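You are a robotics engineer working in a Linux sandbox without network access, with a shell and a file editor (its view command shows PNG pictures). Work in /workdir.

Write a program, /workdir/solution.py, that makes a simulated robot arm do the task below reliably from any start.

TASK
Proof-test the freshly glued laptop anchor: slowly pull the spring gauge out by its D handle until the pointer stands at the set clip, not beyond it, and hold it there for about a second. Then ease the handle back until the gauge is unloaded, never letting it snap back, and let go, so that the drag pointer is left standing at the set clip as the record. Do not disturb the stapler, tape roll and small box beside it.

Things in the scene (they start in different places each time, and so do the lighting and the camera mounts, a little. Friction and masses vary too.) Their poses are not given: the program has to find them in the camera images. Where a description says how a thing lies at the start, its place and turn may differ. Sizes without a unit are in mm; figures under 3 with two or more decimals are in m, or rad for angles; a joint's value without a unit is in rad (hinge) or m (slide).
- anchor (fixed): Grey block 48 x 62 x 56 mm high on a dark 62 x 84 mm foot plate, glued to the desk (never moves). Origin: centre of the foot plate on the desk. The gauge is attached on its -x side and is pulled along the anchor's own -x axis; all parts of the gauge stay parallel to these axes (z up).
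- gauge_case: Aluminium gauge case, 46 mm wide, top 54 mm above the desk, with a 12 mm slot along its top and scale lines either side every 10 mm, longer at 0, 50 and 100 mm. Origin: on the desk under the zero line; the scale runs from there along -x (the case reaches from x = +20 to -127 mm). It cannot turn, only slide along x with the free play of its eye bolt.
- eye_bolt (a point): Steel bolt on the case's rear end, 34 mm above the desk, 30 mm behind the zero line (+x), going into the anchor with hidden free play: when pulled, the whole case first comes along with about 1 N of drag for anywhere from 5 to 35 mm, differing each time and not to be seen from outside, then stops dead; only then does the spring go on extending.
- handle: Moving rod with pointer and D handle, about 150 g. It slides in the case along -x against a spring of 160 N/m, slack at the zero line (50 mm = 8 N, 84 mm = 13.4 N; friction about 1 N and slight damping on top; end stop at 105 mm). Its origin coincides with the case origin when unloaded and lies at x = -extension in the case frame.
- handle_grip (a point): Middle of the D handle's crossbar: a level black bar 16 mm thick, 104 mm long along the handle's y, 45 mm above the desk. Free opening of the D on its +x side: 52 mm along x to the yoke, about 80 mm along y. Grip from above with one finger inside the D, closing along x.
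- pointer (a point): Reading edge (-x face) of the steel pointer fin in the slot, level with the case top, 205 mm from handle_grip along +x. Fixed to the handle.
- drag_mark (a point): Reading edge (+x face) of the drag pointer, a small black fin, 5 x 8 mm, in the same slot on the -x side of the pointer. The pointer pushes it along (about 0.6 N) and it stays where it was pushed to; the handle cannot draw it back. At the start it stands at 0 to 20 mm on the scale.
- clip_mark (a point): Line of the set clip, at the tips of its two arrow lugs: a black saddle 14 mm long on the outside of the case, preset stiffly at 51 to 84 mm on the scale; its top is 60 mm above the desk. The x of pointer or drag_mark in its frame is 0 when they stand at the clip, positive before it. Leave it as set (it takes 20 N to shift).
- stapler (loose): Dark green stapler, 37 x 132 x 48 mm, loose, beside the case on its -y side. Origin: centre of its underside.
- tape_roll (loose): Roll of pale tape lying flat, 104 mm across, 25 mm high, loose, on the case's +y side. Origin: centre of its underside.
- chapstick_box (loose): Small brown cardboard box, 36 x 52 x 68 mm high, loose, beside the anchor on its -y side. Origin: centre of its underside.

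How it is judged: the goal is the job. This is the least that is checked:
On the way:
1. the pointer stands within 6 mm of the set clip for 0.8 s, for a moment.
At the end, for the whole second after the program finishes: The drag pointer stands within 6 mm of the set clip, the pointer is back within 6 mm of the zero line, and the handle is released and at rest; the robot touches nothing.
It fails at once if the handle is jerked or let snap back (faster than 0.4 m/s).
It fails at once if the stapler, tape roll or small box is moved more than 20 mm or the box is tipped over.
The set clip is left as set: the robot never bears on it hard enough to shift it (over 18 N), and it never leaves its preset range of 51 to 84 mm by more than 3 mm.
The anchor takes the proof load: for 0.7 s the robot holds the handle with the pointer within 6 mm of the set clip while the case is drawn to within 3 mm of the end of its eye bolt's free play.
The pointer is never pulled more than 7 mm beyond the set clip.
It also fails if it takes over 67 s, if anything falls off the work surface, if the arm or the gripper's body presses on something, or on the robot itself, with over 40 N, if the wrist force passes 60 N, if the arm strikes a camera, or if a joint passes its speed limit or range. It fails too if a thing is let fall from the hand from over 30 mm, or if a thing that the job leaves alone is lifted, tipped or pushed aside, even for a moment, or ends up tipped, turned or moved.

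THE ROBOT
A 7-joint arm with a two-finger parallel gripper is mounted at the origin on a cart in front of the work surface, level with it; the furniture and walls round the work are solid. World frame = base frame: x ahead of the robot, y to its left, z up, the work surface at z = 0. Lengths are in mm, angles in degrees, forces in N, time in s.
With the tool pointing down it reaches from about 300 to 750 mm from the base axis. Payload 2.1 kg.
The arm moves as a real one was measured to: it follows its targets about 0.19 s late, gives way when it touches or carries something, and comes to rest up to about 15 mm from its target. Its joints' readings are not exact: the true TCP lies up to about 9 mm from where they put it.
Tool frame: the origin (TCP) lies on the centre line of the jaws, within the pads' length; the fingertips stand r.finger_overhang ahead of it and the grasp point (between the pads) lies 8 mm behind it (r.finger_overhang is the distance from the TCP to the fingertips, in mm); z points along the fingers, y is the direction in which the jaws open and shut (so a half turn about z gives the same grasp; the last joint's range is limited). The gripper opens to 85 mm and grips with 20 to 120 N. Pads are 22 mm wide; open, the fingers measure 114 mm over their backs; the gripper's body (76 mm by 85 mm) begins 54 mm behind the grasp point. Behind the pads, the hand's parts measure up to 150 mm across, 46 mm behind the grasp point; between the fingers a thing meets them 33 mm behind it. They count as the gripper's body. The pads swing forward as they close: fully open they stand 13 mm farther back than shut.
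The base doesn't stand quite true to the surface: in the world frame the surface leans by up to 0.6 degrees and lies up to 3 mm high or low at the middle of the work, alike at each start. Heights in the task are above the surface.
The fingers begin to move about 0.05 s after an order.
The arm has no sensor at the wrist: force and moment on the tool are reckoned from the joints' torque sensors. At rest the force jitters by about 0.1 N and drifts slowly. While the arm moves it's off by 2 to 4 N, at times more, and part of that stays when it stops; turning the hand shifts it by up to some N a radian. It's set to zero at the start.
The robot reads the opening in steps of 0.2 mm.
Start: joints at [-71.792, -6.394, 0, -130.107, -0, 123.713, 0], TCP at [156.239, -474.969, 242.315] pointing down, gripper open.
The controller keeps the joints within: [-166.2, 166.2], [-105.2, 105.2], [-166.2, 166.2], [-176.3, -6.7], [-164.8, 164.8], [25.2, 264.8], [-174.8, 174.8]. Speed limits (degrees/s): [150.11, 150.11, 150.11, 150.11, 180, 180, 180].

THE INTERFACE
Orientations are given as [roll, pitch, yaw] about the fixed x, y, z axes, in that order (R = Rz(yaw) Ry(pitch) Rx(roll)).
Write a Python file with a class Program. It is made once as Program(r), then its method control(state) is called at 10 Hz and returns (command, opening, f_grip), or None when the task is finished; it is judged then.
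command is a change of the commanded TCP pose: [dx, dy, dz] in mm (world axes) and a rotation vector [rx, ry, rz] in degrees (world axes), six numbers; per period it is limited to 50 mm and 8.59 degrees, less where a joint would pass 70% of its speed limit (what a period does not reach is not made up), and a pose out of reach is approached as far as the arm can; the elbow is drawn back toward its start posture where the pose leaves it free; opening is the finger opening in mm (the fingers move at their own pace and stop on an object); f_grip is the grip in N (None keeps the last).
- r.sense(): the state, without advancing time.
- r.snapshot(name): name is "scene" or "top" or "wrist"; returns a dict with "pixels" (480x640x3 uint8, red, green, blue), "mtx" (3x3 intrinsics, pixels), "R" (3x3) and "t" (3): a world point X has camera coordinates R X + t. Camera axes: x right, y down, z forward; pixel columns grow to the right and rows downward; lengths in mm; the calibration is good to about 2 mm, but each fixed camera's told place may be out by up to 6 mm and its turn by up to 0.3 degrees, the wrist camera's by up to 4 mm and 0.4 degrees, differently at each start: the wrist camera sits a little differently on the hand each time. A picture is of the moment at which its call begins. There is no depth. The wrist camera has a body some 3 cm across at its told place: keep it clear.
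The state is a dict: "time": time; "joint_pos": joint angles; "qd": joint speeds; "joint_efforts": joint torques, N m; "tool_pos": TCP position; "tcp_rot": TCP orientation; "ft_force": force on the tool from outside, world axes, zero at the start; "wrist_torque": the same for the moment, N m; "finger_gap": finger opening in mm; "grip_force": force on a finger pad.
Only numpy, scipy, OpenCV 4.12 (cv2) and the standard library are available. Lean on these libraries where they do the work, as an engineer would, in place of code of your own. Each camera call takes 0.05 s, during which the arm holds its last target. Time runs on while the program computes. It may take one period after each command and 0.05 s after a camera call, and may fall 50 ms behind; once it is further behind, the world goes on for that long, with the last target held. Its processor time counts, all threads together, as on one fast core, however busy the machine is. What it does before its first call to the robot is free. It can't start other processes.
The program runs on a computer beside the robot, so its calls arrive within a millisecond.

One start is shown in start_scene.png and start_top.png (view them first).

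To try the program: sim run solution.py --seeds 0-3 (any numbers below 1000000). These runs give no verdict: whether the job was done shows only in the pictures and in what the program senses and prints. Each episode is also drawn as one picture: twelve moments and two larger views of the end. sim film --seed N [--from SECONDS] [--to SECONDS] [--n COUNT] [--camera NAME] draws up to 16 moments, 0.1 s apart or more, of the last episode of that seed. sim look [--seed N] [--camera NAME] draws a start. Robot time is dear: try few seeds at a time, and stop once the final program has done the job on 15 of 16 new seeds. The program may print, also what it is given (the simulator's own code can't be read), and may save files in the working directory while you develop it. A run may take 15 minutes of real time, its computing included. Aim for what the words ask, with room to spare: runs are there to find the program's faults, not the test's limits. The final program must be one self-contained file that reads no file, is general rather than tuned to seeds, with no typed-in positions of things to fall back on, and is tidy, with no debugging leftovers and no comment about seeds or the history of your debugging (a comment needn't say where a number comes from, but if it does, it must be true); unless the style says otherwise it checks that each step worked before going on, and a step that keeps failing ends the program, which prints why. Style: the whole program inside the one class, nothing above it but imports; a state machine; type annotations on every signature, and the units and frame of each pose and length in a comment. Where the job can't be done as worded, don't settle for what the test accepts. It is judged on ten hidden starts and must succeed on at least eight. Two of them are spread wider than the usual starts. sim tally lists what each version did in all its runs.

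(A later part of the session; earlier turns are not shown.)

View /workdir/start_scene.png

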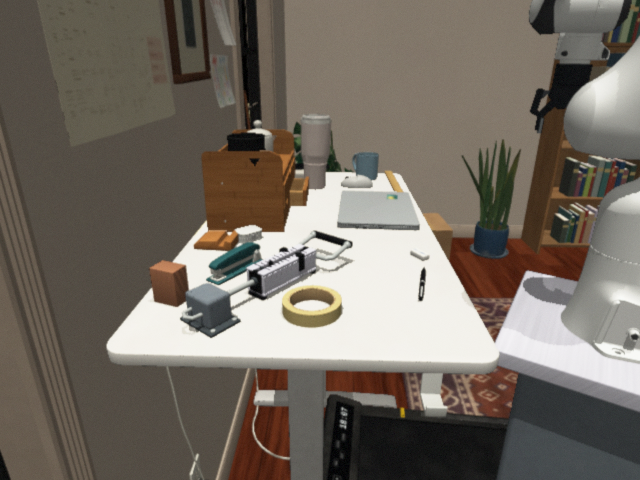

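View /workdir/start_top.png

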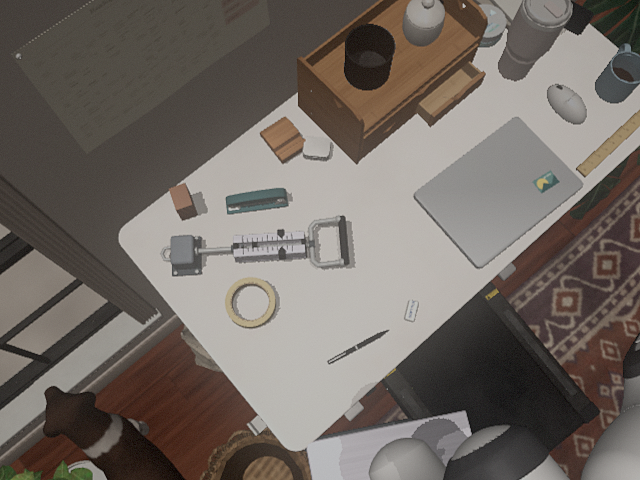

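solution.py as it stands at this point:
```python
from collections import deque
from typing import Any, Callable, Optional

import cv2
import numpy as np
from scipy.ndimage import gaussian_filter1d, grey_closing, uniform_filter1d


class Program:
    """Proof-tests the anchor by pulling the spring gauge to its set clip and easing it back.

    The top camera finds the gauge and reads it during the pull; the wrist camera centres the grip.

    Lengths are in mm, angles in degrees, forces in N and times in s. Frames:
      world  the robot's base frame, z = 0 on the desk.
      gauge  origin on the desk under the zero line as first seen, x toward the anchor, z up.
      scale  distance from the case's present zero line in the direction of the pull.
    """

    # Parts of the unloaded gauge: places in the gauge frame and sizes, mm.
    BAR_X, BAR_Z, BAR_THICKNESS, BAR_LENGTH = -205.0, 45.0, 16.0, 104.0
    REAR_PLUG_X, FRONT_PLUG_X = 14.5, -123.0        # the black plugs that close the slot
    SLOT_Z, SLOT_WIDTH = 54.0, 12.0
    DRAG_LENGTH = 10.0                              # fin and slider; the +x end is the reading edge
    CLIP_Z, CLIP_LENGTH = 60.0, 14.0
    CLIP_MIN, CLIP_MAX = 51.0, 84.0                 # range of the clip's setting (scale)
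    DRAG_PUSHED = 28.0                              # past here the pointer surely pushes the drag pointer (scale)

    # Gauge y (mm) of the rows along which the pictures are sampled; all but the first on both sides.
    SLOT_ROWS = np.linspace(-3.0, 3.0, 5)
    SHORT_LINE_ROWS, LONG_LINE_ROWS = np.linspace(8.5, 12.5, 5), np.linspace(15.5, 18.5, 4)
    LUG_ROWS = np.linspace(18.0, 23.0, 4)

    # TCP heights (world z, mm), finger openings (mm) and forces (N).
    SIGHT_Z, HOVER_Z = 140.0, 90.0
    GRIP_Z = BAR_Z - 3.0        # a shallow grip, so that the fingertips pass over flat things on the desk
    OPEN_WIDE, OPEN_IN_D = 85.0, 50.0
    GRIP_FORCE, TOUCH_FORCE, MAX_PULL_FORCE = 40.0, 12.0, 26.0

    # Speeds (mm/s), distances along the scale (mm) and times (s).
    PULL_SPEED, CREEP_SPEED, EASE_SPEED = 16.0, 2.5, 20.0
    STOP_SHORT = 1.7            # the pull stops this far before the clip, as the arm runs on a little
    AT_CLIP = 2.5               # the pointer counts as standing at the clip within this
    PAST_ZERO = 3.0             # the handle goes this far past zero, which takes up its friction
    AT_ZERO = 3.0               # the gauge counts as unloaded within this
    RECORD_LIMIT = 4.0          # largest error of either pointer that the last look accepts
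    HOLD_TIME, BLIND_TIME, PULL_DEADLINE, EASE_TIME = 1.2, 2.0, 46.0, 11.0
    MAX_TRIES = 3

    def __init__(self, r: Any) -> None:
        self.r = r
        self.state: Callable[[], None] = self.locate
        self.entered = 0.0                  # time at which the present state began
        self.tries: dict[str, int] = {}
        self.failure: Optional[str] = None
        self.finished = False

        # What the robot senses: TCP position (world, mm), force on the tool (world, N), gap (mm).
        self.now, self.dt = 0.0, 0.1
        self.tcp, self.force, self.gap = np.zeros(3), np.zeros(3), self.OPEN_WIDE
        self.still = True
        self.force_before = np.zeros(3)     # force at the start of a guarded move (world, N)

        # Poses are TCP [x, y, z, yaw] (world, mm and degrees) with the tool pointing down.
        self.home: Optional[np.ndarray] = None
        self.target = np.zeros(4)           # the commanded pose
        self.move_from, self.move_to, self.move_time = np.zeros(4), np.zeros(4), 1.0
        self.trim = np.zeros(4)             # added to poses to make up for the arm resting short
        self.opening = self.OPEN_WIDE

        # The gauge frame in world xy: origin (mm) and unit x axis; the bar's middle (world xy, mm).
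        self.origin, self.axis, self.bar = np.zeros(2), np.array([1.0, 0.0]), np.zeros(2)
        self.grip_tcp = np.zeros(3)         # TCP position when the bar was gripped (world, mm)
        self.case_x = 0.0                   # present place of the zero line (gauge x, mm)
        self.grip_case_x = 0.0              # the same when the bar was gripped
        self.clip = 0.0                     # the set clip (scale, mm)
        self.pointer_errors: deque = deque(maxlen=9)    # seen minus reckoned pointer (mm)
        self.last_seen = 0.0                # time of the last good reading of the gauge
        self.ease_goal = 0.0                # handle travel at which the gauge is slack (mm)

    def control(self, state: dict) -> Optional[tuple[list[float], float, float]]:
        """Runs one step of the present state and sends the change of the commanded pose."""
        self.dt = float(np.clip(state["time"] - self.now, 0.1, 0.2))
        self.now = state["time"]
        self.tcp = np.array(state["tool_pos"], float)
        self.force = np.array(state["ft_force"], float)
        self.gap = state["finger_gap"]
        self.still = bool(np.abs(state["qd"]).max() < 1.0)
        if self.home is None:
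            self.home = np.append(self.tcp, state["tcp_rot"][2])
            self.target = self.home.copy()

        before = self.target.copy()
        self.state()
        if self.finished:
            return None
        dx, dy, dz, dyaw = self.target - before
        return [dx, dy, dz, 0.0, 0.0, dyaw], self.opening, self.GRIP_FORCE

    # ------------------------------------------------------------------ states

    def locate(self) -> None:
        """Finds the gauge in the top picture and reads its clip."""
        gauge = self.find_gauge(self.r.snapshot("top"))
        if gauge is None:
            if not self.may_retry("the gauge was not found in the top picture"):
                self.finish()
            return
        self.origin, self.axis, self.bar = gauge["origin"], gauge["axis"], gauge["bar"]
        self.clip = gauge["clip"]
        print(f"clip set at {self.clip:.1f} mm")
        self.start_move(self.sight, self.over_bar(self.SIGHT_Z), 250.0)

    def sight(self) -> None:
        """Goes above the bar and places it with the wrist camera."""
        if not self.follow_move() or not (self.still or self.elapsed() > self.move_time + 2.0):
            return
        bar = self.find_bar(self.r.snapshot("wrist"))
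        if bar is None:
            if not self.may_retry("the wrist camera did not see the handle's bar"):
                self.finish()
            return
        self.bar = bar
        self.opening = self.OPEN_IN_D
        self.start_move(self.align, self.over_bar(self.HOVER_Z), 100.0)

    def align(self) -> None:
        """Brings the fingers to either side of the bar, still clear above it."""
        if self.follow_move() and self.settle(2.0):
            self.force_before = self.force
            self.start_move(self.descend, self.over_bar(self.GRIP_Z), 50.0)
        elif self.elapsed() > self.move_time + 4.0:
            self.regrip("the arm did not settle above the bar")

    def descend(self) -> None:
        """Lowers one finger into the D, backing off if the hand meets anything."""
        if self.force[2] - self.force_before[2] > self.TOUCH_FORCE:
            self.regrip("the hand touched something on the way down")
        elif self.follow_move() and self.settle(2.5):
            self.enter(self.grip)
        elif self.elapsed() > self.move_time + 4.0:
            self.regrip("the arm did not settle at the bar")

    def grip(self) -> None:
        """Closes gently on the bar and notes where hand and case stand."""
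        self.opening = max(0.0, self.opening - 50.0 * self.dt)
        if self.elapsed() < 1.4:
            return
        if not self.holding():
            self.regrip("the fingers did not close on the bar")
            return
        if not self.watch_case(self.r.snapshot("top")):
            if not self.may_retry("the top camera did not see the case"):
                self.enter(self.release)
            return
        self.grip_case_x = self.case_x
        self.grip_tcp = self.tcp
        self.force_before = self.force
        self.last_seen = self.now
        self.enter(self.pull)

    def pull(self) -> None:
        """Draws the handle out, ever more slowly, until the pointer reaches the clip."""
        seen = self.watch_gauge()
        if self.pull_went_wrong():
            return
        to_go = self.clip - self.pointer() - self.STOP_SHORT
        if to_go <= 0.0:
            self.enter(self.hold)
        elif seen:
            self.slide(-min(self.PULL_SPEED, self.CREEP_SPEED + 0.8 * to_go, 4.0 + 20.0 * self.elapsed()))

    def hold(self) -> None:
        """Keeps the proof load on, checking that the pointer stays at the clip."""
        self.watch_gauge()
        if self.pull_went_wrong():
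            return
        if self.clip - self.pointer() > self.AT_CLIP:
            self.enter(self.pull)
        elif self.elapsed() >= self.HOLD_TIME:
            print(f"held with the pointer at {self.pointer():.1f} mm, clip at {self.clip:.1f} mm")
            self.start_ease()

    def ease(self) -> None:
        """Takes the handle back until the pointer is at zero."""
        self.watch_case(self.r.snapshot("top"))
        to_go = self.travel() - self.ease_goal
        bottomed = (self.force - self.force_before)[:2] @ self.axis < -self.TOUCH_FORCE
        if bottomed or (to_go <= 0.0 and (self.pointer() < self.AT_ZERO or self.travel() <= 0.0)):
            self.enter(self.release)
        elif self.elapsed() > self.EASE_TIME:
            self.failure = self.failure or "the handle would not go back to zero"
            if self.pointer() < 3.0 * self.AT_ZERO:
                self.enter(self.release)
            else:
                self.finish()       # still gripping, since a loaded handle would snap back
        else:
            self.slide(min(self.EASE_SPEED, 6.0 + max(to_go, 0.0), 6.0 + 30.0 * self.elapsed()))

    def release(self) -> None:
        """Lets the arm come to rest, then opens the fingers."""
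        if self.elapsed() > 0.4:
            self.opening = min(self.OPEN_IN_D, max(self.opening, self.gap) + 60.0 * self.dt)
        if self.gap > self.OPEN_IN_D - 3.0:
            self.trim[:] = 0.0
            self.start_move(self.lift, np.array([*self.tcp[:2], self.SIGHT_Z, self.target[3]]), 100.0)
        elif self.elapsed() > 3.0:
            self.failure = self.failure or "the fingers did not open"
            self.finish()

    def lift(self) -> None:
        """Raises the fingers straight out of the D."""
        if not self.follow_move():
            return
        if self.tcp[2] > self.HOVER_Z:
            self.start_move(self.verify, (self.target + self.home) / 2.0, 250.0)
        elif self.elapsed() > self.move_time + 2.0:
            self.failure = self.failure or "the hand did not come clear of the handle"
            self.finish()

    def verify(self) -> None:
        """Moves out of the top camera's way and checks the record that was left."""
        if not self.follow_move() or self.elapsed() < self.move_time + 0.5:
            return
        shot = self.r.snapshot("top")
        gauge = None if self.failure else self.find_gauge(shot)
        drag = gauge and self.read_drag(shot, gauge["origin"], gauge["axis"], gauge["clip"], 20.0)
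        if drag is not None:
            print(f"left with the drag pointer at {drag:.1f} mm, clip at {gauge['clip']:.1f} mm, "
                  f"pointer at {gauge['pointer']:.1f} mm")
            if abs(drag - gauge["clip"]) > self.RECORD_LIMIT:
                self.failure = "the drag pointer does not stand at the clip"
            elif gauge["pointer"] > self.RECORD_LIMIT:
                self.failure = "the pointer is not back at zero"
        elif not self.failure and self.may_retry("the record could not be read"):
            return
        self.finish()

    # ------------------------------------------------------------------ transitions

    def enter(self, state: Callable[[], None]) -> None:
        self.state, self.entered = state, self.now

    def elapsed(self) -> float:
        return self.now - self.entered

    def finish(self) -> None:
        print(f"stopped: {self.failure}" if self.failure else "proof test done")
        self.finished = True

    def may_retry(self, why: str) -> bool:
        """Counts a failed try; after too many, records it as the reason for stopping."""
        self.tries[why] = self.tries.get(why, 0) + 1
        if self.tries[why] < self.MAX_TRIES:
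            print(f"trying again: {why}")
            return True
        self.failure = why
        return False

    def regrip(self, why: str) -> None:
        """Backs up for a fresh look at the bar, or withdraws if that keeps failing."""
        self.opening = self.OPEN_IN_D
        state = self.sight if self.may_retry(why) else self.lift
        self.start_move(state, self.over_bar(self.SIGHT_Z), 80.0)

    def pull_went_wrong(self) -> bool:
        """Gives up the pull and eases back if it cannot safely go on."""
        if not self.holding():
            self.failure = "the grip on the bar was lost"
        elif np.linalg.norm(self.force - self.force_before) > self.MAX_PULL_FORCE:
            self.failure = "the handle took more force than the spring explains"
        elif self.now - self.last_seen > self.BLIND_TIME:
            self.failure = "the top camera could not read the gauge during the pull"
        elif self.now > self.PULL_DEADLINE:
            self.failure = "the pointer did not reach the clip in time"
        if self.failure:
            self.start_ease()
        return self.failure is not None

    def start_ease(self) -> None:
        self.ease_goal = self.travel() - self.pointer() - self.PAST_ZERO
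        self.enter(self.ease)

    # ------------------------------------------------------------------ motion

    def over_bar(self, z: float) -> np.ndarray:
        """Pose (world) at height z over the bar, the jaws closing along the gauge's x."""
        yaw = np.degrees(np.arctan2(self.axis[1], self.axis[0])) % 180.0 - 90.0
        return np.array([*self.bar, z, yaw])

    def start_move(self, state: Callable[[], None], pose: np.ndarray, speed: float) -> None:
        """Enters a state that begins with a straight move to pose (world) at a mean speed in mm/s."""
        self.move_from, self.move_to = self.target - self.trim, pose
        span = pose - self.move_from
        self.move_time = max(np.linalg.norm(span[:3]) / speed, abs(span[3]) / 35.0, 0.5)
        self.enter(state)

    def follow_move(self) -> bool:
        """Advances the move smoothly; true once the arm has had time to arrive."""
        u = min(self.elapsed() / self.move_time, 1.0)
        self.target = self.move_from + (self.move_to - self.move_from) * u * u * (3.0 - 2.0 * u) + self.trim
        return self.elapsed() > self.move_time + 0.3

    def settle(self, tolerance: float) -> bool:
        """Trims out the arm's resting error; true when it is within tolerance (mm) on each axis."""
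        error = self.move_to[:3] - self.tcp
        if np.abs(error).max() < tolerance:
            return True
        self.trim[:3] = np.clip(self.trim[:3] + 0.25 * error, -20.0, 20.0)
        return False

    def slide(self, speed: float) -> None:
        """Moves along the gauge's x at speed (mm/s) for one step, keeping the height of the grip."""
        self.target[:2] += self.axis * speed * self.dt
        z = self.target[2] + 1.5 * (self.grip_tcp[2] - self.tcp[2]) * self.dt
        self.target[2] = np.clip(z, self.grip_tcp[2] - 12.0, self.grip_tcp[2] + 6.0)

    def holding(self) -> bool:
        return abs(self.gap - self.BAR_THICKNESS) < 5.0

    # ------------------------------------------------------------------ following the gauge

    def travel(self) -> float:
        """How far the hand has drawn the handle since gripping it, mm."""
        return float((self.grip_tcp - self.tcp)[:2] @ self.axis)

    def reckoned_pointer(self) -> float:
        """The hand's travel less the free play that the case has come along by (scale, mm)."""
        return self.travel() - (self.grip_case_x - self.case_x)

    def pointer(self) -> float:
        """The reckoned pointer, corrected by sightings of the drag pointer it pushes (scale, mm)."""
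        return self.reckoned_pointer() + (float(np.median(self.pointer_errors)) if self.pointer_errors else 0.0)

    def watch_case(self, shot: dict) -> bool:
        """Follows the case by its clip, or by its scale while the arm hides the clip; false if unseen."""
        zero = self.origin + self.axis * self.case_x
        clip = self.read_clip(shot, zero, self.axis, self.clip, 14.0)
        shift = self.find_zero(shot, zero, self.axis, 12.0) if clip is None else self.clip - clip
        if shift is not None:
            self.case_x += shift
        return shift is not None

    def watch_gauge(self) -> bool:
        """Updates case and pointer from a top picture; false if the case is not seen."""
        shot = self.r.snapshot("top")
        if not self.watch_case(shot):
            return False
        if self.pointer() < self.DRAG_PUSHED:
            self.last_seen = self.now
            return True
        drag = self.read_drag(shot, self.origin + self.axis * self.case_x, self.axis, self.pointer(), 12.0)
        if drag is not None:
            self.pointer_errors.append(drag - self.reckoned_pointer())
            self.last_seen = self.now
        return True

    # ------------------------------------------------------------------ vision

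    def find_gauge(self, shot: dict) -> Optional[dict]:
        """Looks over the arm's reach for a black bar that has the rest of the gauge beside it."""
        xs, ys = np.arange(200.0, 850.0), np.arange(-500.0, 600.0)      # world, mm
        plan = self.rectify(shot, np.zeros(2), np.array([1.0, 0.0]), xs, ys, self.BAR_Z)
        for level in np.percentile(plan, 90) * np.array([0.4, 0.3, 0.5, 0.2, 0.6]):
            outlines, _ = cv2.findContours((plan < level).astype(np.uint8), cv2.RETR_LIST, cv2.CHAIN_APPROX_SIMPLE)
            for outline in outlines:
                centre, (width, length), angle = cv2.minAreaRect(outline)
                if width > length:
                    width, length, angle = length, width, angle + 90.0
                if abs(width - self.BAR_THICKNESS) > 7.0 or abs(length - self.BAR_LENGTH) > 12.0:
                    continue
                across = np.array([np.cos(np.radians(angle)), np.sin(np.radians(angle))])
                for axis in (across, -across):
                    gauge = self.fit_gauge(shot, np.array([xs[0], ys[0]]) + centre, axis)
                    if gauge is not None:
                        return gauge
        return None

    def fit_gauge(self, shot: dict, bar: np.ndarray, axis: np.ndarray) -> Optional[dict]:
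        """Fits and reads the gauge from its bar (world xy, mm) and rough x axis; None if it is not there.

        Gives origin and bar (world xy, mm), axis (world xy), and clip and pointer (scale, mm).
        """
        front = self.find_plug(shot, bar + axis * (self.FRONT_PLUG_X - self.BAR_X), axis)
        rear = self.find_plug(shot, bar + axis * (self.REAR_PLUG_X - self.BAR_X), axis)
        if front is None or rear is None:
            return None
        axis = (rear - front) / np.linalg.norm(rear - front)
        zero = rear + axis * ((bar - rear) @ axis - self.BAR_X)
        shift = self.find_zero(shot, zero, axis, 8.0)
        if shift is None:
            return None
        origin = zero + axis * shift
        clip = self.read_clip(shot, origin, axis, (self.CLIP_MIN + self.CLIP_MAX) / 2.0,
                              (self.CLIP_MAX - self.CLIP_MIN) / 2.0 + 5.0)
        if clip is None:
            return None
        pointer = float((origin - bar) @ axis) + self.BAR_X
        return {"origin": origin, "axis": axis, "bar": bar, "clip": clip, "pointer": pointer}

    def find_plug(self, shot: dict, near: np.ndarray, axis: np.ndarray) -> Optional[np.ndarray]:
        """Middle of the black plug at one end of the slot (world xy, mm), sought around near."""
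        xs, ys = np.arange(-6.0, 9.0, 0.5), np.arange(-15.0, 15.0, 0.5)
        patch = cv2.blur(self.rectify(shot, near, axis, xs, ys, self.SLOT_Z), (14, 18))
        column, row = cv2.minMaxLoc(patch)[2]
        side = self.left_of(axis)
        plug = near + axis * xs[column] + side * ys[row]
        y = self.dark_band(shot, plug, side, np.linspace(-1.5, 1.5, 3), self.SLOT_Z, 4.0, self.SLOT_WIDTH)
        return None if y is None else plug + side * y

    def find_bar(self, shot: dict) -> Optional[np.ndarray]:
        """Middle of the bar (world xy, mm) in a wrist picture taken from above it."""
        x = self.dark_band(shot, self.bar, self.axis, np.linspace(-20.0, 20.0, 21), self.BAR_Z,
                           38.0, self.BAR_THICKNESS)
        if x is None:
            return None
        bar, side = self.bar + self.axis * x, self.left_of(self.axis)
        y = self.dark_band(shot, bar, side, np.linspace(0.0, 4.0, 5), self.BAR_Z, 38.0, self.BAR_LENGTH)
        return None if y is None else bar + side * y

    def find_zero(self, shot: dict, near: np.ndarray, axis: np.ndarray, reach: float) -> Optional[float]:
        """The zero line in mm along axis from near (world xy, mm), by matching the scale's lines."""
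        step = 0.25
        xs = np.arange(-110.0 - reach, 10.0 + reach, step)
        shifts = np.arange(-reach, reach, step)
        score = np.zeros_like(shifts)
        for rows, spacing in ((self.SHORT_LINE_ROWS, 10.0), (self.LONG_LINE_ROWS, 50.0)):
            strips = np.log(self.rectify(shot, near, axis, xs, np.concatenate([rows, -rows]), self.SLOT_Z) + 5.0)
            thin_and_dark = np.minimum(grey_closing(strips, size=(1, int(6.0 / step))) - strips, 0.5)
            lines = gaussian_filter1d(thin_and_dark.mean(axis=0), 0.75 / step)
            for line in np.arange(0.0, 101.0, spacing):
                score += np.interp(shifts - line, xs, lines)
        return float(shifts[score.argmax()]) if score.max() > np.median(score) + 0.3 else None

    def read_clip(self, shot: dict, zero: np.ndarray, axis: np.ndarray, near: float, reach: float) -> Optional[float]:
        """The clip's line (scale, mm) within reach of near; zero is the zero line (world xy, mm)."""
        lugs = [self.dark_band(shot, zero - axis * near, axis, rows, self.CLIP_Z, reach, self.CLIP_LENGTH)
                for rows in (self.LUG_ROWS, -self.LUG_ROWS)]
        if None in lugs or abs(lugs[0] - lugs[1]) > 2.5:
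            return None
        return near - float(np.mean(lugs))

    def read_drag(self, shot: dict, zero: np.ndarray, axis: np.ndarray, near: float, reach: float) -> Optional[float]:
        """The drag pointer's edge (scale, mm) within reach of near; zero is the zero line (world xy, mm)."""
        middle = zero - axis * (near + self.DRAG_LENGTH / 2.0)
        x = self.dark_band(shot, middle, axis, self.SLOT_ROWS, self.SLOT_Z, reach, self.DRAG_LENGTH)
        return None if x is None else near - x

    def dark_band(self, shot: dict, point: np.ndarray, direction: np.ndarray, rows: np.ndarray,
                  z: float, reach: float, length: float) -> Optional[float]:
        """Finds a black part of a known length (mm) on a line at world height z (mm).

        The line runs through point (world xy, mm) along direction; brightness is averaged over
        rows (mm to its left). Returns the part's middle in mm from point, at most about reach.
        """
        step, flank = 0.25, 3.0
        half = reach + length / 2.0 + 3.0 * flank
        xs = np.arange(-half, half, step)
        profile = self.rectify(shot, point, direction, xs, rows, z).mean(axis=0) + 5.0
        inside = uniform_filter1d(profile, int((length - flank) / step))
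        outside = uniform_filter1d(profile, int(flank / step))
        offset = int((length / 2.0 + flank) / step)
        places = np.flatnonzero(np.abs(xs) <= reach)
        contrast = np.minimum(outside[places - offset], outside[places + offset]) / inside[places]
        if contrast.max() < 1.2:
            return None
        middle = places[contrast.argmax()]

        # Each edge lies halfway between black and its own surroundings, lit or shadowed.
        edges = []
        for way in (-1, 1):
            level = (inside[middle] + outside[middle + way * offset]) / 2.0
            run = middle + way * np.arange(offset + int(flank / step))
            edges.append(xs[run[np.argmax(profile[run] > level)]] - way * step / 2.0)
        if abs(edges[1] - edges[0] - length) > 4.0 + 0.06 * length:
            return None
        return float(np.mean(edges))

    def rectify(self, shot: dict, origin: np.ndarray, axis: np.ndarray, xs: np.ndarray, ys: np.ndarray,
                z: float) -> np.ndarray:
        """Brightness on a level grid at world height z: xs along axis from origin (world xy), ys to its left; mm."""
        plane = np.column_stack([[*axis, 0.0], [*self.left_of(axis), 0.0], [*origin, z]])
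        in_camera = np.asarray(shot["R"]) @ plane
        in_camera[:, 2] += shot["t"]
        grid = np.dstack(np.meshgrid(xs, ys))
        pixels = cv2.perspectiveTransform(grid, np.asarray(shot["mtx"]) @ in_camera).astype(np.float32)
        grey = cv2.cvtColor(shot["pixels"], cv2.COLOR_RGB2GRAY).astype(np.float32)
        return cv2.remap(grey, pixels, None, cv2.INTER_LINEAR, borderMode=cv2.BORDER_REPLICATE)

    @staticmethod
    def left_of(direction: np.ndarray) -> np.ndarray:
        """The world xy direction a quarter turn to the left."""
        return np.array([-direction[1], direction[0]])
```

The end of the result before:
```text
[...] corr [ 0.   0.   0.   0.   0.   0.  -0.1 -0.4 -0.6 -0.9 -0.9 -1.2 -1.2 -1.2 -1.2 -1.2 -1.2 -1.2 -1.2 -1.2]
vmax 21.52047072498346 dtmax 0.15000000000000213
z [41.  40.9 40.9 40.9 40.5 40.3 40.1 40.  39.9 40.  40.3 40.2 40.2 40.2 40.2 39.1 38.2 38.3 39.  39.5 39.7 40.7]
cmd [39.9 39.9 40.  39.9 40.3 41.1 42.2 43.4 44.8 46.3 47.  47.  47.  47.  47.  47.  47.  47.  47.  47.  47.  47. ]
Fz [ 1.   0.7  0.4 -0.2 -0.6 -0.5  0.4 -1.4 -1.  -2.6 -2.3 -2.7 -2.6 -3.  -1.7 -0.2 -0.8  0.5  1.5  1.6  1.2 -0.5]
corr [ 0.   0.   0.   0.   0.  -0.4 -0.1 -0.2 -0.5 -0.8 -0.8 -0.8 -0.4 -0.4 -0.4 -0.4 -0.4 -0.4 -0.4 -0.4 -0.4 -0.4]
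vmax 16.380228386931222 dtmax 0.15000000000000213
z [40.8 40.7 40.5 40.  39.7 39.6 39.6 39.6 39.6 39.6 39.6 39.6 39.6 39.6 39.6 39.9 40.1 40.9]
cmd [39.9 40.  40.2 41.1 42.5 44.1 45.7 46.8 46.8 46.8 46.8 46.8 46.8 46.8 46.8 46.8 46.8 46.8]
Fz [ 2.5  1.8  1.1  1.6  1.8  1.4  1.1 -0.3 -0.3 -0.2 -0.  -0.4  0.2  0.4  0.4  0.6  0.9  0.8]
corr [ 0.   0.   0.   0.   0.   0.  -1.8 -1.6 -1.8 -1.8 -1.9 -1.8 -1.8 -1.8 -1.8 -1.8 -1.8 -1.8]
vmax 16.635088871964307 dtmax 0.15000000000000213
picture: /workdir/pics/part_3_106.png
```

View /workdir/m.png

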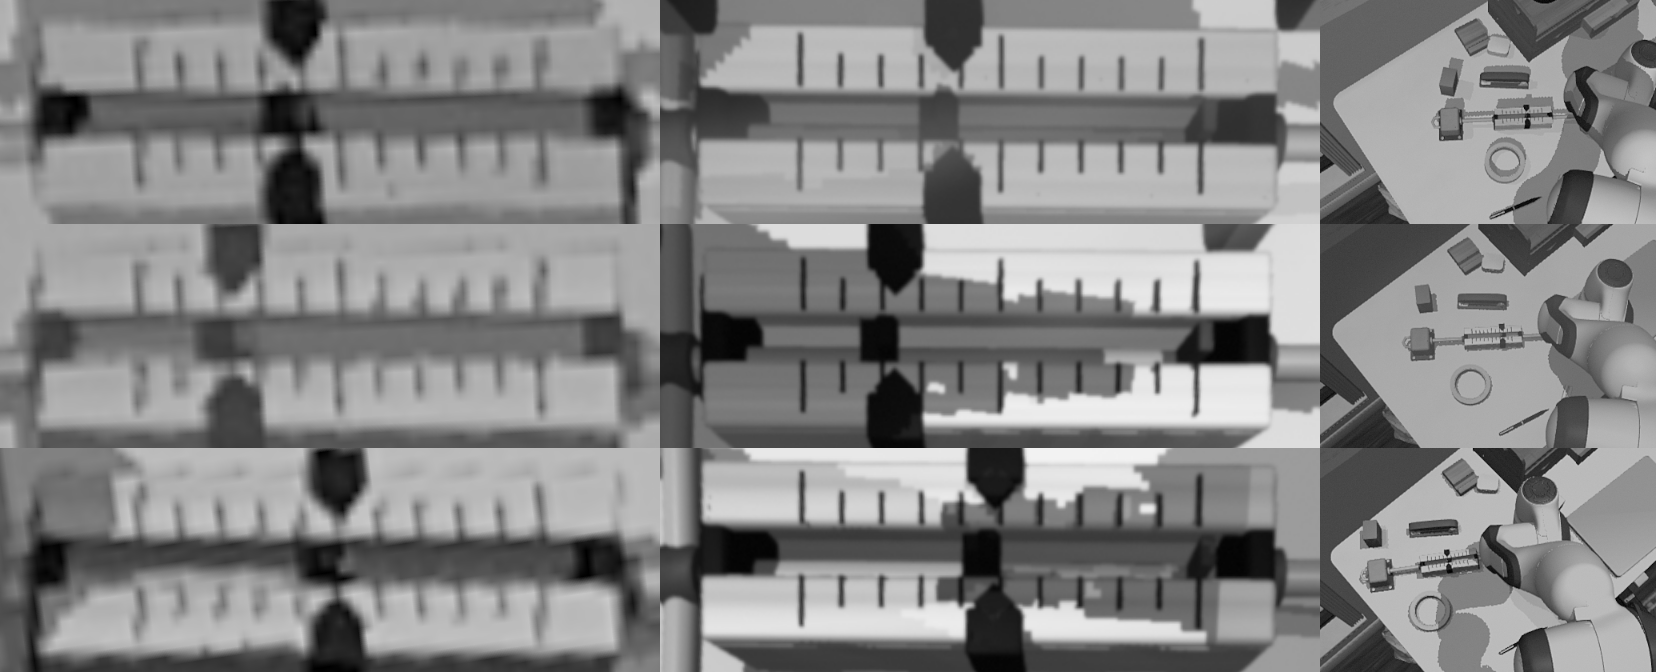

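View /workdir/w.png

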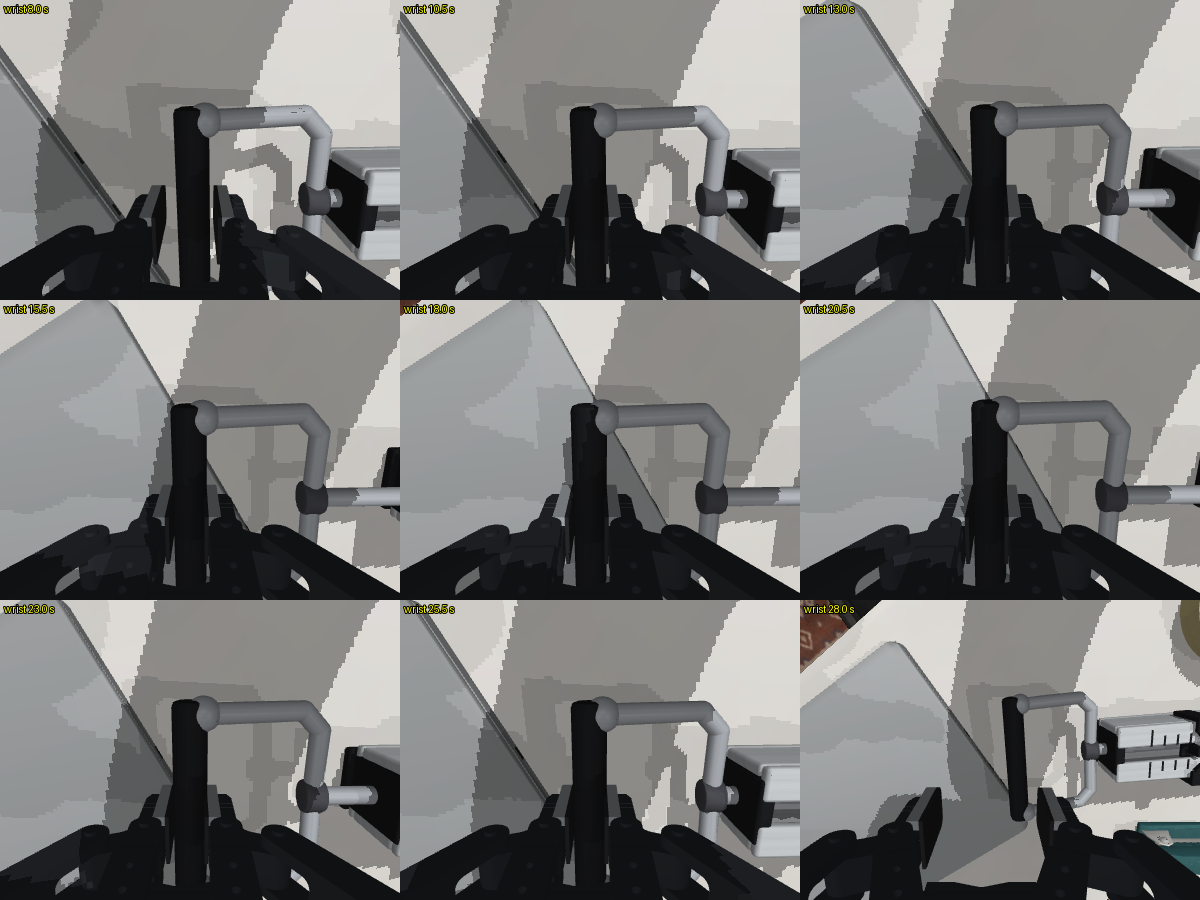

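```bash
cd /workdir; python3 - <<'E'
s=open('solution.py').read()
def rep(a,b):
    global s
    assert s.count(a)==1,(a,s.count(a)); s=s.replace(a,b)
a=s.index('        shot = self.r.snapshot("top")\n        gauge = None if');b=s.index("    # ------------------------------------------------------------------ transitions")
s=s[:a]+'''        if self.failure:
            self.finish()
            return
        shot = self.r.snapshot("top")
        gauge = self.find_gauge(shot)
        drag = None if gauge is None else self.read_drag(shot, gauge["origin"], gauge["axis"], gauge["clip"], 20.0)
        if drag is None:
            if not self.may_retry("the record could not be read"):
                self.finish()
            return
        print(f"left with the drag pointer at {drag:.1f} mm, clip at {gauge['clip']:.1f} mm, "
              f"pointer at {gauge['pointer']:.1f} mm")
        if abs(drag - gauge["clip"]) > self.RECORD_LIMIT:
            self.failure = "the drag pointer does not stand at the clip"
        elif gauge["pointer"] > self.RECORD_LIMIT:
            self.failure = "the pointer is not back at zero"
        self.finish()

'''+s[b:]
rep("# Gauge y (mm) of the rows along which the pictures are sampled; all but the first on both sides.","# Gauge y (mm) of the rows along which pictures are sampled; lines and lugs lie on both sides.")
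rep('''    def holding(self) -> bool:
''','''    def holding(self) -> bool:
        """Whether the fingers stand at the bar's thickness."""
''')
rep('''    def start_ease(self) -> None:
''','''    def start_ease(self) -> None:
        """Notes how far back the gauge will be slack and begins easing."""
''')
open('solution.py','w').write(s)
E
cat solution.py; awk 'length>120' solution.py; sim run solution.py --seeds 2000-2003
```

```text
from collections import deque
from typing import Any, Callable, Optional

import cv2
import numpy as np
from scipy.ndimage import gaussian_filter1d, grey_closing, uniform_filter1d


class Program:
    """Proof-tests the anchor by pulling the spring gauge to its set clip and easing it back.

    The top camera finds the gauge and reads it during the pull; the wrist camera centres the grip.

    Lengths are in mm, angles in degrees, forces in N and times in s. Frames:
      world  the robot's base frame, z = 0 on the desk.
      gauge  origin on the desk under the zero line as first seen, x toward the anchor, z up.
      scale  distance from the case's present zero line in the direction of the pull.
    """

    # Parts of the unloaded gauge: places in the gauge frame and sizes, mm.
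    BAR_X, BAR_Z, BAR_THICKNESS, BAR_LENGTH = -205.0, 45.0, 16.0, 104.0
    REAR_PLUG_X, FRONT_PLUG_X = 14.5, -123.0        # the black plugs that close the slot
    SLOT_Z, SLOT_WIDTH = 54.0, 12.0
    DRAG_LENGTH = 10.0                              # fin and slider; the +x end is the reading edge
    CLIP_Z, CLIP_LENGTH = 60.0, 14.0
    CLIP_MIN, CLIP_MAX = 51.0, 84.0                 # range of the clip's setting (scale)
    DRAG_PUSHED = 28.0                              # past here the pointer surely pushes the drag pointer (scale)

    # Gauge y (mm) of the rows along which pictures are sampled; lines and lugs lie on both sides.
    SLOT_ROWS = np.linspace(-3.0, 3.0, 5)
    SHORT_LINE_ROWS, LONG_LINE_ROWS = np.linspace(8.5, 12.5, 5), np.linspace(15.5, 18.5, 4)
    LUG_ROWS = np.linspace(18.0, 23.0, 4)

    # TCP heights (world z, mm), finger openings (mm) and forces (N).
    SIGHT_Z, HOVER_Z = 140.0, 90.0
    GRIP_Z = BAR_Z - 3.0        # a shallow grip, so that the fingertips pass over flat things on the desk
    OPEN_WIDE, OPEN_IN_D = 85.0, 50.0
    GRIP_FORCE, TOUCH_FORCE, MAX_PULL_FORCE = 40.0, 12.0, 26.0

    # Speeds (mm/s), distances along the scale (mm) and times (s).
    PULL_SPEED, CREEP_SPEED, EASE_SPEED = 16.0, 2.5, 20.0
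    STOP_SHORT = 1.7            # the pull stops this far before the clip, as the arm runs on a little
    AT_CLIP = 2.5               # the pointer counts as standing at the clip within this
    PAST_ZERO = 3.0             # the handle goes this far past zero, which takes up its friction
    AT_ZERO = 3.0               # the gauge counts as unloaded within this
    RECORD_LIMIT = 4.0          # largest error of either pointer that the last look accepts
    HOLD_TIME, BLIND_TIME, PULL_DEADLINE, EASE_TIME = 1.2, 2.0, 46.0, 11.0
    MAX_TRIES = 3

    def __init__(self, r: Any) -> None:
        self.r = r
        self.state: Callable[[], None] = self.locate
        self.entered = 0.0                  # time at which the present state began
        self.tries: dict[str, int] = {}
        self.failure: Optional[str] = None
        self.finished = False

        # What the robot senses: TCP position (world, mm), force on the tool (world, N), gap (mm).
        self.now, self.dt = 0.0, 0.1
        self.tcp, self.force, self.gap = np.zeros(3), np.zeros(3), self.OPEN_WIDE
        self.still = True
        self.force_before = np.zeros(3)     # force at the start of a guarded move (world, N)

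        # Poses are TCP [x, y, z, yaw] (world, mm and degrees) with the tool pointing down.
        self.home: Optional[np.ndarray] = None
        self.target = np.zeros(4)           # the commanded pose
        self.move_from, self.move_to, self.move_time = np.zeros(4), np.zeros(4), 1.0
        self.trim = np.zeros(4)             # added to poses to make up for the arm resting short
        self.opening = self.OPEN_WIDE

        # The gauge frame in world xy: origin (mm) and unit x axis; the bar's middle (world xy, mm).
        self.origin, self.axis, self.bar = np.zeros(2), np.array([1.0, 0.0]), np.zeros(2)
        self.grip_tcp = np.zeros(3)         # TCP position when the bar was gripped (world, mm)
        self.case_x = 0.0                   # present place of the zero line (gauge x, mm)
        self.grip_case_x = 0.0              # the same when the bar was gripped
        self.clip = 0.0                     # the set clip (scale, mm)
        self.pointer_errors: deque = deque(maxlen=9)    # seen minus reckoned pointer (mm)
        self.last_seen = 0.0                # time of the last good reading of the gauge
        self.ease_goal = 0.0                # handle travel at which the gauge is slack (mm)

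    def control(self, state: dict) -> Optional[tuple[list[float], float, float]]:
        """Runs one step of the present state and sends the change of the commanded pose."""
        self.dt = float(np.clip(state["time"] - self.now, 0.1, 0.2))
        self.now = state["time"]
        self.tcp = np.array(state["tool_pos"], float)
        self.force = np.array(state["ft_force"], float)
        self.gap = state["finger_gap"]
        self.still = bool(np.abs(state["qd"]).max() < 1.0)
        if self.home is None:
            self.home = np.append(self.tcp, state["tcp_rot"][2])
            self.target = self.home.copy()

        before = self.target.copy()
        self.state()
        if self.finished:
            return None
        dx, dy, dz, dyaw = self.target - before
        return [dx, dy, dz, 0.0, 0.0, dyaw], self.opening, self.GRIP_FORCE

    # ------------------------------------------------------------------ states

    def locate(self) -> None:
        """Finds the gauge in the top picture and reads its clip."""
        gauge = self.find_gauge(self.r.snapshot("top"))
        if gauge is None:
            if not self.may_retry("the gauge was not found in the top picture"):
                self.finish()
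            return
        self.origin, self.axis, self.bar = gauge["origin"], gauge["axis"], gauge["bar"]
        self.clip = gauge["clip"]
        print(f"clip set at {self.clip:.1f} mm")
        self.start_move(self.sight, self.over_bar(self.SIGHT_Z), 250.0)

    def sight(self) -> None:
        """Goes above the bar and places it with the wrist camera."""
        if not self.follow_move() or not (self.still or self.elapsed() > self.move_time + 2.0):
            return
        bar = self.find_bar(self.r.snapshot("wrist"))
        if bar is None:
            if not self.may_retry("the wrist camera did not see the handle's bar"):
                self.finish()
            return
        self.bar = bar
        self.opening = self.OPEN_IN_D
        self.start_move(self.align, self.over_bar(self.HOVER_Z), 100.0)

    def align(self) -> None:
        """Brings the fingers to either side of the bar, still clear above it."""
        if self.follow_move() and self.settle(2.0):
            self.force_before = self.force
            self.start_move(self.descend, self.over_bar(self.GRIP_Z), 50.0)
        elif self.elapsed() > self.move_time + 4.0:
            self.regrip("the arm did not settle above the bar")

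    def descend(self) -> None:
        """Lowers one finger into the D, backing off if the hand meets anything."""
        if self.force[2] - self.force_before[2] > self.TOUCH_FORCE:
            self.regrip("the hand touched something on the way down")
        elif self.follow_move() and self.settle(2.5):
            self.enter(self.grip)
        elif self.elapsed() > self.move_time + 4.0:
            self.regrip("the arm did not settle at the bar")

    def grip(self) -> None:
        """Closes gently on the bar and notes where hand and case stand."""
        self.opening = max(0.0, self.opening - 50.0 * self.dt)
        if self.elapsed() < 1.4:
            return
        if not self.holding():
            self.regrip("the fingers did not close on the bar")
            return
        if not self.watch_case(self.r.snapshot("top")):
            if not self.may_retry("the top camera did not see the case"):
                self.enter(self.release)
            return
        self.grip_case_x = self.case_x
        self.grip_tcp = self.tcp
        self.force_before = self.force
        self.last_seen = self.now
        self.enter(self.pull)

    def pull(self) -> None:
        """Draws the handle out, ever more slowly, until the pointer reaches the clip."""
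        seen = self.watch_gauge()
        if self.pull_went_wrong():
            return
        to_go = self.clip - self.pointer() - self.STOP_SHORT
        if to_go <= 0.0:
            self.enter(self.hold)
        elif seen:
            self.slide(-min(self.PULL_SPEED, self.CREEP_SPEED + 0.8 * to_go, 4.0 + 20.0 * self.elapsed()))

    def hold(self) -> None:
        """Keeps the proof load on, checking that the pointer stays at the clip."""
        self.watch_gauge()
        if self.pull_went_wrong():
            return
        if self.clip - self.pointer() > self.AT_CLIP:
            self.enter(self.pull)
        elif self.elapsed() >= self.HOLD_TIME:
            print(f"held with the pointer at {self.pointer():.1f} mm, clip at {self.clip:.1f} mm")
            self.start_ease()

    def ease(self) -> None:
        """Takes the handle back until the pointer is at zero."""
        self.watch_case(self.r.snapshot("top"))
        to_go = self.travel() - self.ease_goal
        bottomed = (self.force - self.force_before)[:2] @ self.axis < -self.TOUCH_FORCE
        if bottomed or (to_go <= 0.0 and (self.pointer() < self.AT_ZERO or self.travel() <= 0.0)):
            self.enter(self.release)
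        elif self.elapsed() > self.EASE_TIME:
            self.failure = self.failure or "the handle would not go back to zero"
            if self.pointer() < 3.0 * self.AT_ZERO:
                self.enter(self.release)
            else:
                self.finish()       # still gripping, since a loaded handle would snap back
        else:
            self.slide(min(self.EASE_SPEED, 6.0 + max(to_go, 0.0), 6.0 + 30.0 * self.elapsed()))

    def release(self) -> None:
        """Lets the arm come to rest, then opens the fingers."""
        if self.elapsed() > 0.4:
            self.opening = min(self.OPEN_IN_D, max(self.opening, self.gap) + 60.0 * self.dt)
        if self.gap > self.OPEN_IN_D - 3.0:
            self.trim[:] = 0.0
            self.start_move(self.lift, np.array([*self.tcp[:2], self.SIGHT_Z, self.target[3]]), 100.0)
        elif self.elapsed() > 3.0:
            self.failure = self.failure or "the fingers did not open"
            self.finish()

    def lift(self) -> None:
        """Raises the fingers straight out of the D."""
        if not self.follow_move():
            return
        if self.tcp[2] > self.HOVER_Z:
            self.start_move(self.verify, (self.target + self.home) / 2.0, 250.0)
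        elif self.elapsed() > self.move_time + 2.0:
            self.failure = self.failure or "the hand did not come clear of the handle"
            self.finish()

    def verify(self) -> None:
        """Moves out of the top camera's way and checks the record that was left."""
        if not self.follow_move() or self.elapsed() < self.move_time + 0.5:
            return
        if self.failure:
            self.finish()
            return
        shot = self.r.snapshot("top")
        gauge = self.find_gauge(shot)
        drag = None if gauge is None else self.read_drag(shot, gauge["origin"], gauge["axis"], gauge["clip"], 20.0)
        if drag is None:
            if not self.may_retry("the record could not be read"):
                self.finish()
            return
        print(f"left with the drag pointer at {drag:.1f} mm, clip at {gauge['clip']:.1f} mm, "
              f"pointer at {gauge['pointer']:.1f} mm")
        if abs(drag - gauge["clip"]) > self.RECORD_LIMIT:
            self.failure = "the drag pointer does not stand at the clip"
        elif gauge["pointer"] > self.RECORD_LIMIT:
            self.failure = "the pointer is not back at zero"
        self.finish()

    # ------------------------------------------------------------------ transitions

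    def enter(self, state: Callable[[], None]) -> None:
        self.state, self.entered = state, self.now

    def elapsed(self) -> float:
        return self.now - self.entered

    def finish(self) -> None:
        print(f"stopped: {self.failure}" if self.failure else "proof test done")
        self.finished = True

    def may_retry(self, why: str) -> bool:
        """Counts a failed try; after too many, records it as the reason for stopping."""
        self.tries[why] = self.tries.get(why, 0) + 1
        if self.tries[why] < self.MAX_TRIES:
            print(f"trying again: {why}")
            return True
        self.failure = why
        return False

    def regrip(self, why: str) -> None:
        """Backs up for a fresh look at the bar, or withdraws if that keeps failing."""
        self.opening = self.OPEN_IN_D
        state = self.sight if self.may_retry(why) else self.lift
        self.start_move(state, self.over_bar(self.SIGHT_Z), 80.0)

    def pull_went_wrong(self) -> bool:
        """Gives up the pull and eases back if it cannot safely go on."""
        if not self.holding():
            self.failure = "the grip on the bar was lost"
        elif np.linalg.norm(self.force - self.force_before) > self.MAX_PULL_FORCE:
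            self.failure = "the handle took more force than the spring explains"
        elif self.now - self.last_seen > self.BLIND_TIME:
            self.failure = "the top camera could not read the gauge during the pull"
        elif self.now > self.PULL_DEADLINE:
            self.failure = "the pointer did not reach the clip in time"
        if self.failure:
            self.start_ease()
        return self.failure is not None

    def start_ease(self) -> None:
        """Notes how far back the gauge will be slack and begins easing."""
        self.ease_goal = self.travel() - self.pointer() - self.PAST_ZERO
        self.enter(self.ease)

    # ------------------------------------------------------------------ motion

    def over_bar(self, z: float) -> np.ndarray:
        """Pose (world) at height z over the bar, the jaws closing along the gauge's x."""
        yaw = np.degrees(np.arctan2(self.axis[1], self.axis[0])) % 180.0 - 90.0
        return np.array([*self.bar, z, yaw])

    def start_move(self, state: Callable[[], None], pose: np.ndarray, speed: float) -> None:
        """Enters a state that begins with a straight move to pose (world) at a mean speed in mm/s."""
        self.move_from, self.move_to = self.target - self.trim, pose
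        span = pose - self.move_from
        self.move_time = max(np.linalg.norm(span[:3]) / speed, abs(span[3]) / 35.0, 0.5)
        self.enter(state)

    def follow_move(self) -> bool:
        """Advances the move smoothly; true once the arm has had time to arrive."""
        u = min(self.elapsed() / self.move_time, 1.0)
        self.target = self.move_from + (self.move_to - self.move_from) * u * u * (3.0 - 2.0 * u) + self.trim
        return self.elapsed() > self.move_time + 0.3

    def settle(self, tolerance: float) -> bool:
        """Trims out the arm's resting error; true when it is within tolerance (mm) on each axis."""
        error = self.move_to[:3] - self.tcp
        if np.abs(error).max() < tolerance:
            return True
        self.trim[:3] = np.clip(self.trim[:3] + 0.25 * error, -20.0, 20.0)
        return False

    def slide(self, speed: float) -> None:
        """Moves along the gauge's x at speed (mm/s) for one step, keeping the height of the grip."""
        self.target[:2] += self.axis * speed * self.dt
        z = self.target[2] + 1.5 * (self.grip_tcp[2] - self.tcp[2]) * self.dt
        self.target[2] = np.clip(z, self.grip_tcp[2] - 12.0, self.grip_tcp[2] + 6.0)

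    def holding(self) -> bool:
        """Whether the fingers stand at the bar's thickness."""
        return abs(self.gap - self.BAR_THICKNESS) < 5.0

    # ------------------------------------------------------------------ following the gauge

    def travel(self) -> float:
        """How far the hand has drawn the handle since gripping it, mm."""
        return float((self.grip_tcp - self.tcp)[:2] @ self.axis)

    def reckoned_pointer(self) -> float:
        """The hand's travel less the free play that the case has come along by (scale, mm)."""
        return self.travel() - (self.grip_case_x - self.case_x)

    def pointer(self) -> float:
        """The reckoned pointer, corrected by sightings of the drag pointer it pushes (scale, mm)."""
        return self.reckoned_pointer() + (float(np.median(self.pointer_errors)) if self.pointer_errors else 0.0)

    def watch_case(self, shot: dict) -> bool:
        """Follows the case by its clip, or by its scale while the arm hides the clip; false if unseen."""
        zero = self.origin + self.axis * self.case_x
        clip = self.read_clip(shot, zero, self.axis, self.clip, 14.0)
        shift = self.find_zero(shot, zero, self.axis, 12.0) if clip is None else self.clip - clip
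        if shift is not None:
            self.case_x += shift
        return shift is not None

    def watch_gauge(self) -> bool:
        """Updates case and pointer from a top picture; false if the case is not seen."""
        shot = self.r.snapshot("top")
        if not self.watch_case(shot):
            return False
        if self.pointer() < self.DRAG_PUSHED:
            self.last_seen = self.now
            return True
        drag = self.read_drag(shot, self.origin + self.axis * self.case_x, self.axis, self.pointer(), 12.0)
        if drag is not None:
            self.pointer_errors.append(drag - self.reckoned_pointer())
            self.last_seen = self.now
        return True

    # ------------------------------------------------------------------ vision

    def find_gauge(self, shot: dict) -> Optional[dict]:
        """Looks over the arm's reach for a black bar that has the rest of the gauge beside it."""
        xs, ys = np.arange(200.0, 850.0), np.arange(-500.0, 600.0)      # world, mm
        plan = self.rectify(shot, np.zeros(2), np.array([1.0, 0.0]), xs, ys, self.BAR_Z)
        for level in np.percentile(plan, 90) * np.array([0.4, 0.3, 0.5, 0.2, 0.6]):
            outlines, _ = cv2.findContours((plan < level).astype(np.uint8), cv2.RETR_LIST, cv2.CHAIN_APPROX_SIMPLE)
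            for outline in outlines:
                centre, (width, length), angle = cv2.minAreaRect(outline)
                if width > length:
                    width, length, angle = length, width, angle + 90.0
                if abs(width - self.BAR_THICKNESS) > 7.0 or abs(length - self.BAR_LENGTH) > 12.0:
                    continue
                across = np.array([np.cos(np.radians(angle)), np.sin(np.radians(angle))])
                for axis in (across, -across):
                    gauge = self.fit_gauge(shot, np.array([xs[0], ys[0]]) + centre, axis)
                    if gauge is not None:
                        return gauge
        return None

    def fit_gauge(self, shot: dict, bar: np.ndarray, axis: np.ndarray) -> Optional[dict]:
        """Fits and reads the gauge from its bar (world xy, mm) and rough x axis; None if it is not there.

        Gives origin and bar (world xy, mm), axis (world xy), and clip and pointer (scale, mm).
        """
        front = self.find_plug(shot, bar + axis * (self.FRONT_PLUG_X - self.BAR_X), axis)
        rear = self.find_plug(shot, bar + axis * (self.REAR_PLUG_X - self.BAR_X), axis)
        if front is None or rear is None:
            return None
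        axis = (rear - front) / np.linalg.norm(rear - front)
        zero = rear + axis * ((bar - rear) @ axis - self.BAR_X)
        shift = self.find_zero(shot, zero, axis, 8.0)
        if shift is None:
            return None
        origin = zero + axis * shift
        clip = self.read_clip(shot, origin, axis, (self.CLIP_MIN + self.CLIP_MAX) / 2.0,
                              (self.CLIP_MAX - self.CLIP_MIN) / 2.0 + 5.0)
        if clip is None:
            return None
        pointer = float((origin - bar) @ axis) + self.BAR_X
        return {"origin": origin, "axis": axis, "bar": bar, "clip": clip, "pointer": pointer}

    def find_plug(self, shot: dict, near: np.ndarray, axis: np.ndarray) -> Optional[np.ndarray]:
        """Middle of the black plug at one end of the slot (world xy, mm), sought around near."""
        xs, ys = np.arange(-6.0, 9.0, 0.5), np.arange(-15.0, 15.0, 0.5)
        patch = cv2.blur(self.rectify(shot, near, axis, xs, ys, self.SLOT_Z), (14, 18))
        column, row = cv2.minMaxLoc(patch)[2]
        side = self.left_of(axis)
        plug = near + axis * xs[column] + side * ys[row]
        y = self.dark_band(shot, plug, side, np.linspace(-1.5, 1.5, 3), self.SLOT_Z, 4.0, self.SLOT_WIDTH)
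        return None if y is None else plug + side * y

    def find_bar(self, shot: dict) -> Optional[np.ndarray]:
        """Middle of the bar (world xy, mm) in a wrist picture taken from above it."""
        x = self.dark_band(shot, self.bar, self.axis, np.linspace(-20.0, 20.0, 21), self.BAR_Z,
                           38.0, self.BAR_THICKNESS)
        if x is None:
            return None
        bar, side = self.bar + self.axis * x, self.left_of(self.axis)
        y = self.dark_band(shot, bar, side, np.linspace(0.0, 4.0, 5), self.BAR_Z, 38.0, self.BAR_LENGTH)
        return None if y is None else bar + side * y

    def find_zero(self, shot: dict, near: np.ndarray, axis: np.ndarray, reach: float) -> Optional[float]:
        """The zero line in mm along axis from near (world xy, mm), by matching the scale's lines."""
        step = 0.25
        xs = np.arange(-110.0 - reach, 10.0 + reach, step)
        shifts = np.arange(-reach, reach, step)
        score = np.zeros_like(shifts)
        for rows, spacing in ((self.SHORT_LINE_ROWS, 10.0), (self.LONG_LINE_ROWS, 50.0)):
            strips = np.log(self.rectify(shot, near, axis, xs, np.concatenate([rows, -rows]), self.SLOT_Z) + 5.0)
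            thin_and_dark = np.minimum(grey_closing(strips, size=(1, int(6.0 / step))) - strips, 0.5)
            lines = gaussian_filter1d(thin_and_dark.mean(axis=0), 0.75 / step)
            for line in np.arange(0.0, 101.0, spacing):
                score += np.interp(shifts - line, xs, lines)
        return float(shifts[score.argmax()]) if score.max() > np.median(score) + 0.3 else None

    def read_clip(self, shot: dict, zero: np.ndarray, axis: np.ndarray, near: float, reach: float) -> Optional[float]:
        """The clip's line (scale, mm) within reach of near; zero is the zero line (world xy, mm)."""
        lugs = [self.dark_band(shot, zero - axis * near, axis, rows, self.CLIP_Z, reach, self.CLIP_LENGTH)
                for rows in (self.LUG_ROWS, -self.LUG_ROWS)]
        if None in lugs or abs(lugs[0] - lugs[1]) > 2.5:
            return None
        return near - float(np.mean(lugs))

    def read_drag(self, shot: dict, zero: np.ndarray, axis: np.ndarray, near: float, reach: float) -> Optional[float]:
        """The drag pointer's edge (scale, mm) within reach of near; zero is the zero line (world xy, mm)."""
        middle = zero - axis * (near + self.DRAG_LENGTH / 2.0)
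        x = self.dark_band(shot, middle, axis, self.SLOT_ROWS, self.SLOT_Z, reach, self.DRAG_LENGTH)
        return None if x is None else near - x

    def dark_band(self, shot: dict, point: np.ndarray, direction: np.ndarray, rows: np.ndarray,
                  z: float, reach: float, length: float) -> Optional[float]:
        """Finds a black part of a known length (mm) on a line at world height z (mm).

        The line runs through point (world xy, mm) along direction; brightness is averaged over
        rows (mm to its left). Returns the part's middle in mm from point, at most about reach.
        """
        step, flank = 0.25, 3.0
        half = reach + length / 2.0 + 3.0 * flank
        xs = np.arange(-half, half, step)
        profile = self.rectify(shot, point, direction, xs, rows, z).mean(axis=0) + 5.0
        inside = uniform_filter1d(profile, int((length - flank) / step))
        outside = uniform_filter1d(profile, int(flank / step))
        offset = int((length / 2.0 + flank) / step)
        places = np.flatnonzero(np.abs(xs) <= reach)
        contrast = np.minimum(outside[places - offset], outside[places + offset]) / inside[places]
        if contrast.max() < 1.2:
            return None
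        middle = places[contrast.argmax()]

        # Each edge lies halfway between black and its own surroundings, lit or shadowed.
        edges = []
        for way in (-1, 1):
            level = (inside[middle] + outside[middle + way * offset]) / 2.0
            run = middle + way * np.arange(offset + int(flank / step))
            edges.append(xs[run[np.argmax(profile[run] > level)]] - way * step / 2.0)
        if abs(edges[1] - edges[0] - length) > 4.0 + 0.06 * length:
            return None
        return float(np.mean(edges))

    def rectify(self, shot: dict, origin: np.ndarray, axis: np.ndarray, xs: np.ndarray, ys: np.ndarray,
                z: float) -> np.ndarray:
        """Brightness on a level grid at world height z: xs along axis from origin (world xy), ys to its left; mm."""
        plane = np.column_stack([[*axis, 0.0], [*self.left_of(axis), 0.0], [*origin, z]])
        in_camera = np.asarray(shot["R"]) @ plane
        in_camera[:, 2] += shot["t"]
        grid = np.dstack(np.meshgrid(xs, ys))
        pixels = cv2.perspectiveTransform(grid, np.asarray(shot["mtx"]) @ in_camera).astype(np.float32)
        grey = cv2.cvtColor(shot["pixels"], cv2.COLOR_RGB2GRAY).astype(np.float32)
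        return cv2.remap(grey, pixels, None, cv2.INTER_LINEAR, borderMode=cv2.BORDER_REPLICATE)

    @staticmethod
    def left_of(direction: np.ndarray) -> np.ndarray:
        """The world xy direction a quarter turn to the left."""
        return np.array([-direction[1], direction[0]])
seed 2000: ran (33.75 s)
  peaks (forces smoothed over 0.04 s; joint_speed as a share of its limit): {'wrist_N': 14.13, 'joint_speed': 0.21}
  printed:
    clip set at 82.6 mm
    held with the pointer at 82.2 mm, clip at 82.6 mm
    left with the drag pointer at 81.8 mm, clip at 82.6 mm, pointer at -0.8 mm
    proof test done
seed 2001: ran (34.0 s)
  peaks (forces smoothed over 0.04 s; joint_speed as a share of its limit): {'wrist_N': 14.3, 'joint_speed': 0.22}
  printed:
    clip set at 83.4 mm
    held with the pointer at 82.5 mm, clip at 83.4 mm
    left with the drag pointer at 82.4 mm, clip at 83.4 mm, pointer at -0.5 mm
    proof test done
seed 2002: ran (30.35 s)
  peaks (forces smoothed over 0.04 s; joint_speed as a share of its limit): {'wrist_N': 10.72, 'joint_speed': 0.21}
  printed:
    clip set at 61.1 mm
    held with the pointer at 60.2 mm, clip at 61.1 mm
    left with the drag pointer at 60.9 mm, clip at 61.3 mm, pointer at -0.2 mm
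    proof test done
seed 2003: ran (30.4 s)
  peaks (forces smoothed over 0.04 s; joint_speed as a share of its limit): {'wrist_N': 10.19, 'joint_speed': 0.22}
  printed:
    clip set at 57.1 mm
    held with the pointer at 56.3 mm, clip at 57.1 mm
    left with the drag pointer at 56.7 mm, clip at 57.1 mm, pointer at -0.5 mm
    proof test done
seed 2000 drawn, picture: /workdir/pics/film_17_2000.png
seed 2001 drawn, picture: /workdir/pics/film_17_2001.png
seed 2002 drawn, picture: /workdir/pics/film_17_2002.png
seed 2003 drawn, picture: /workdir/pics/film_17_2003.png
4 run
```

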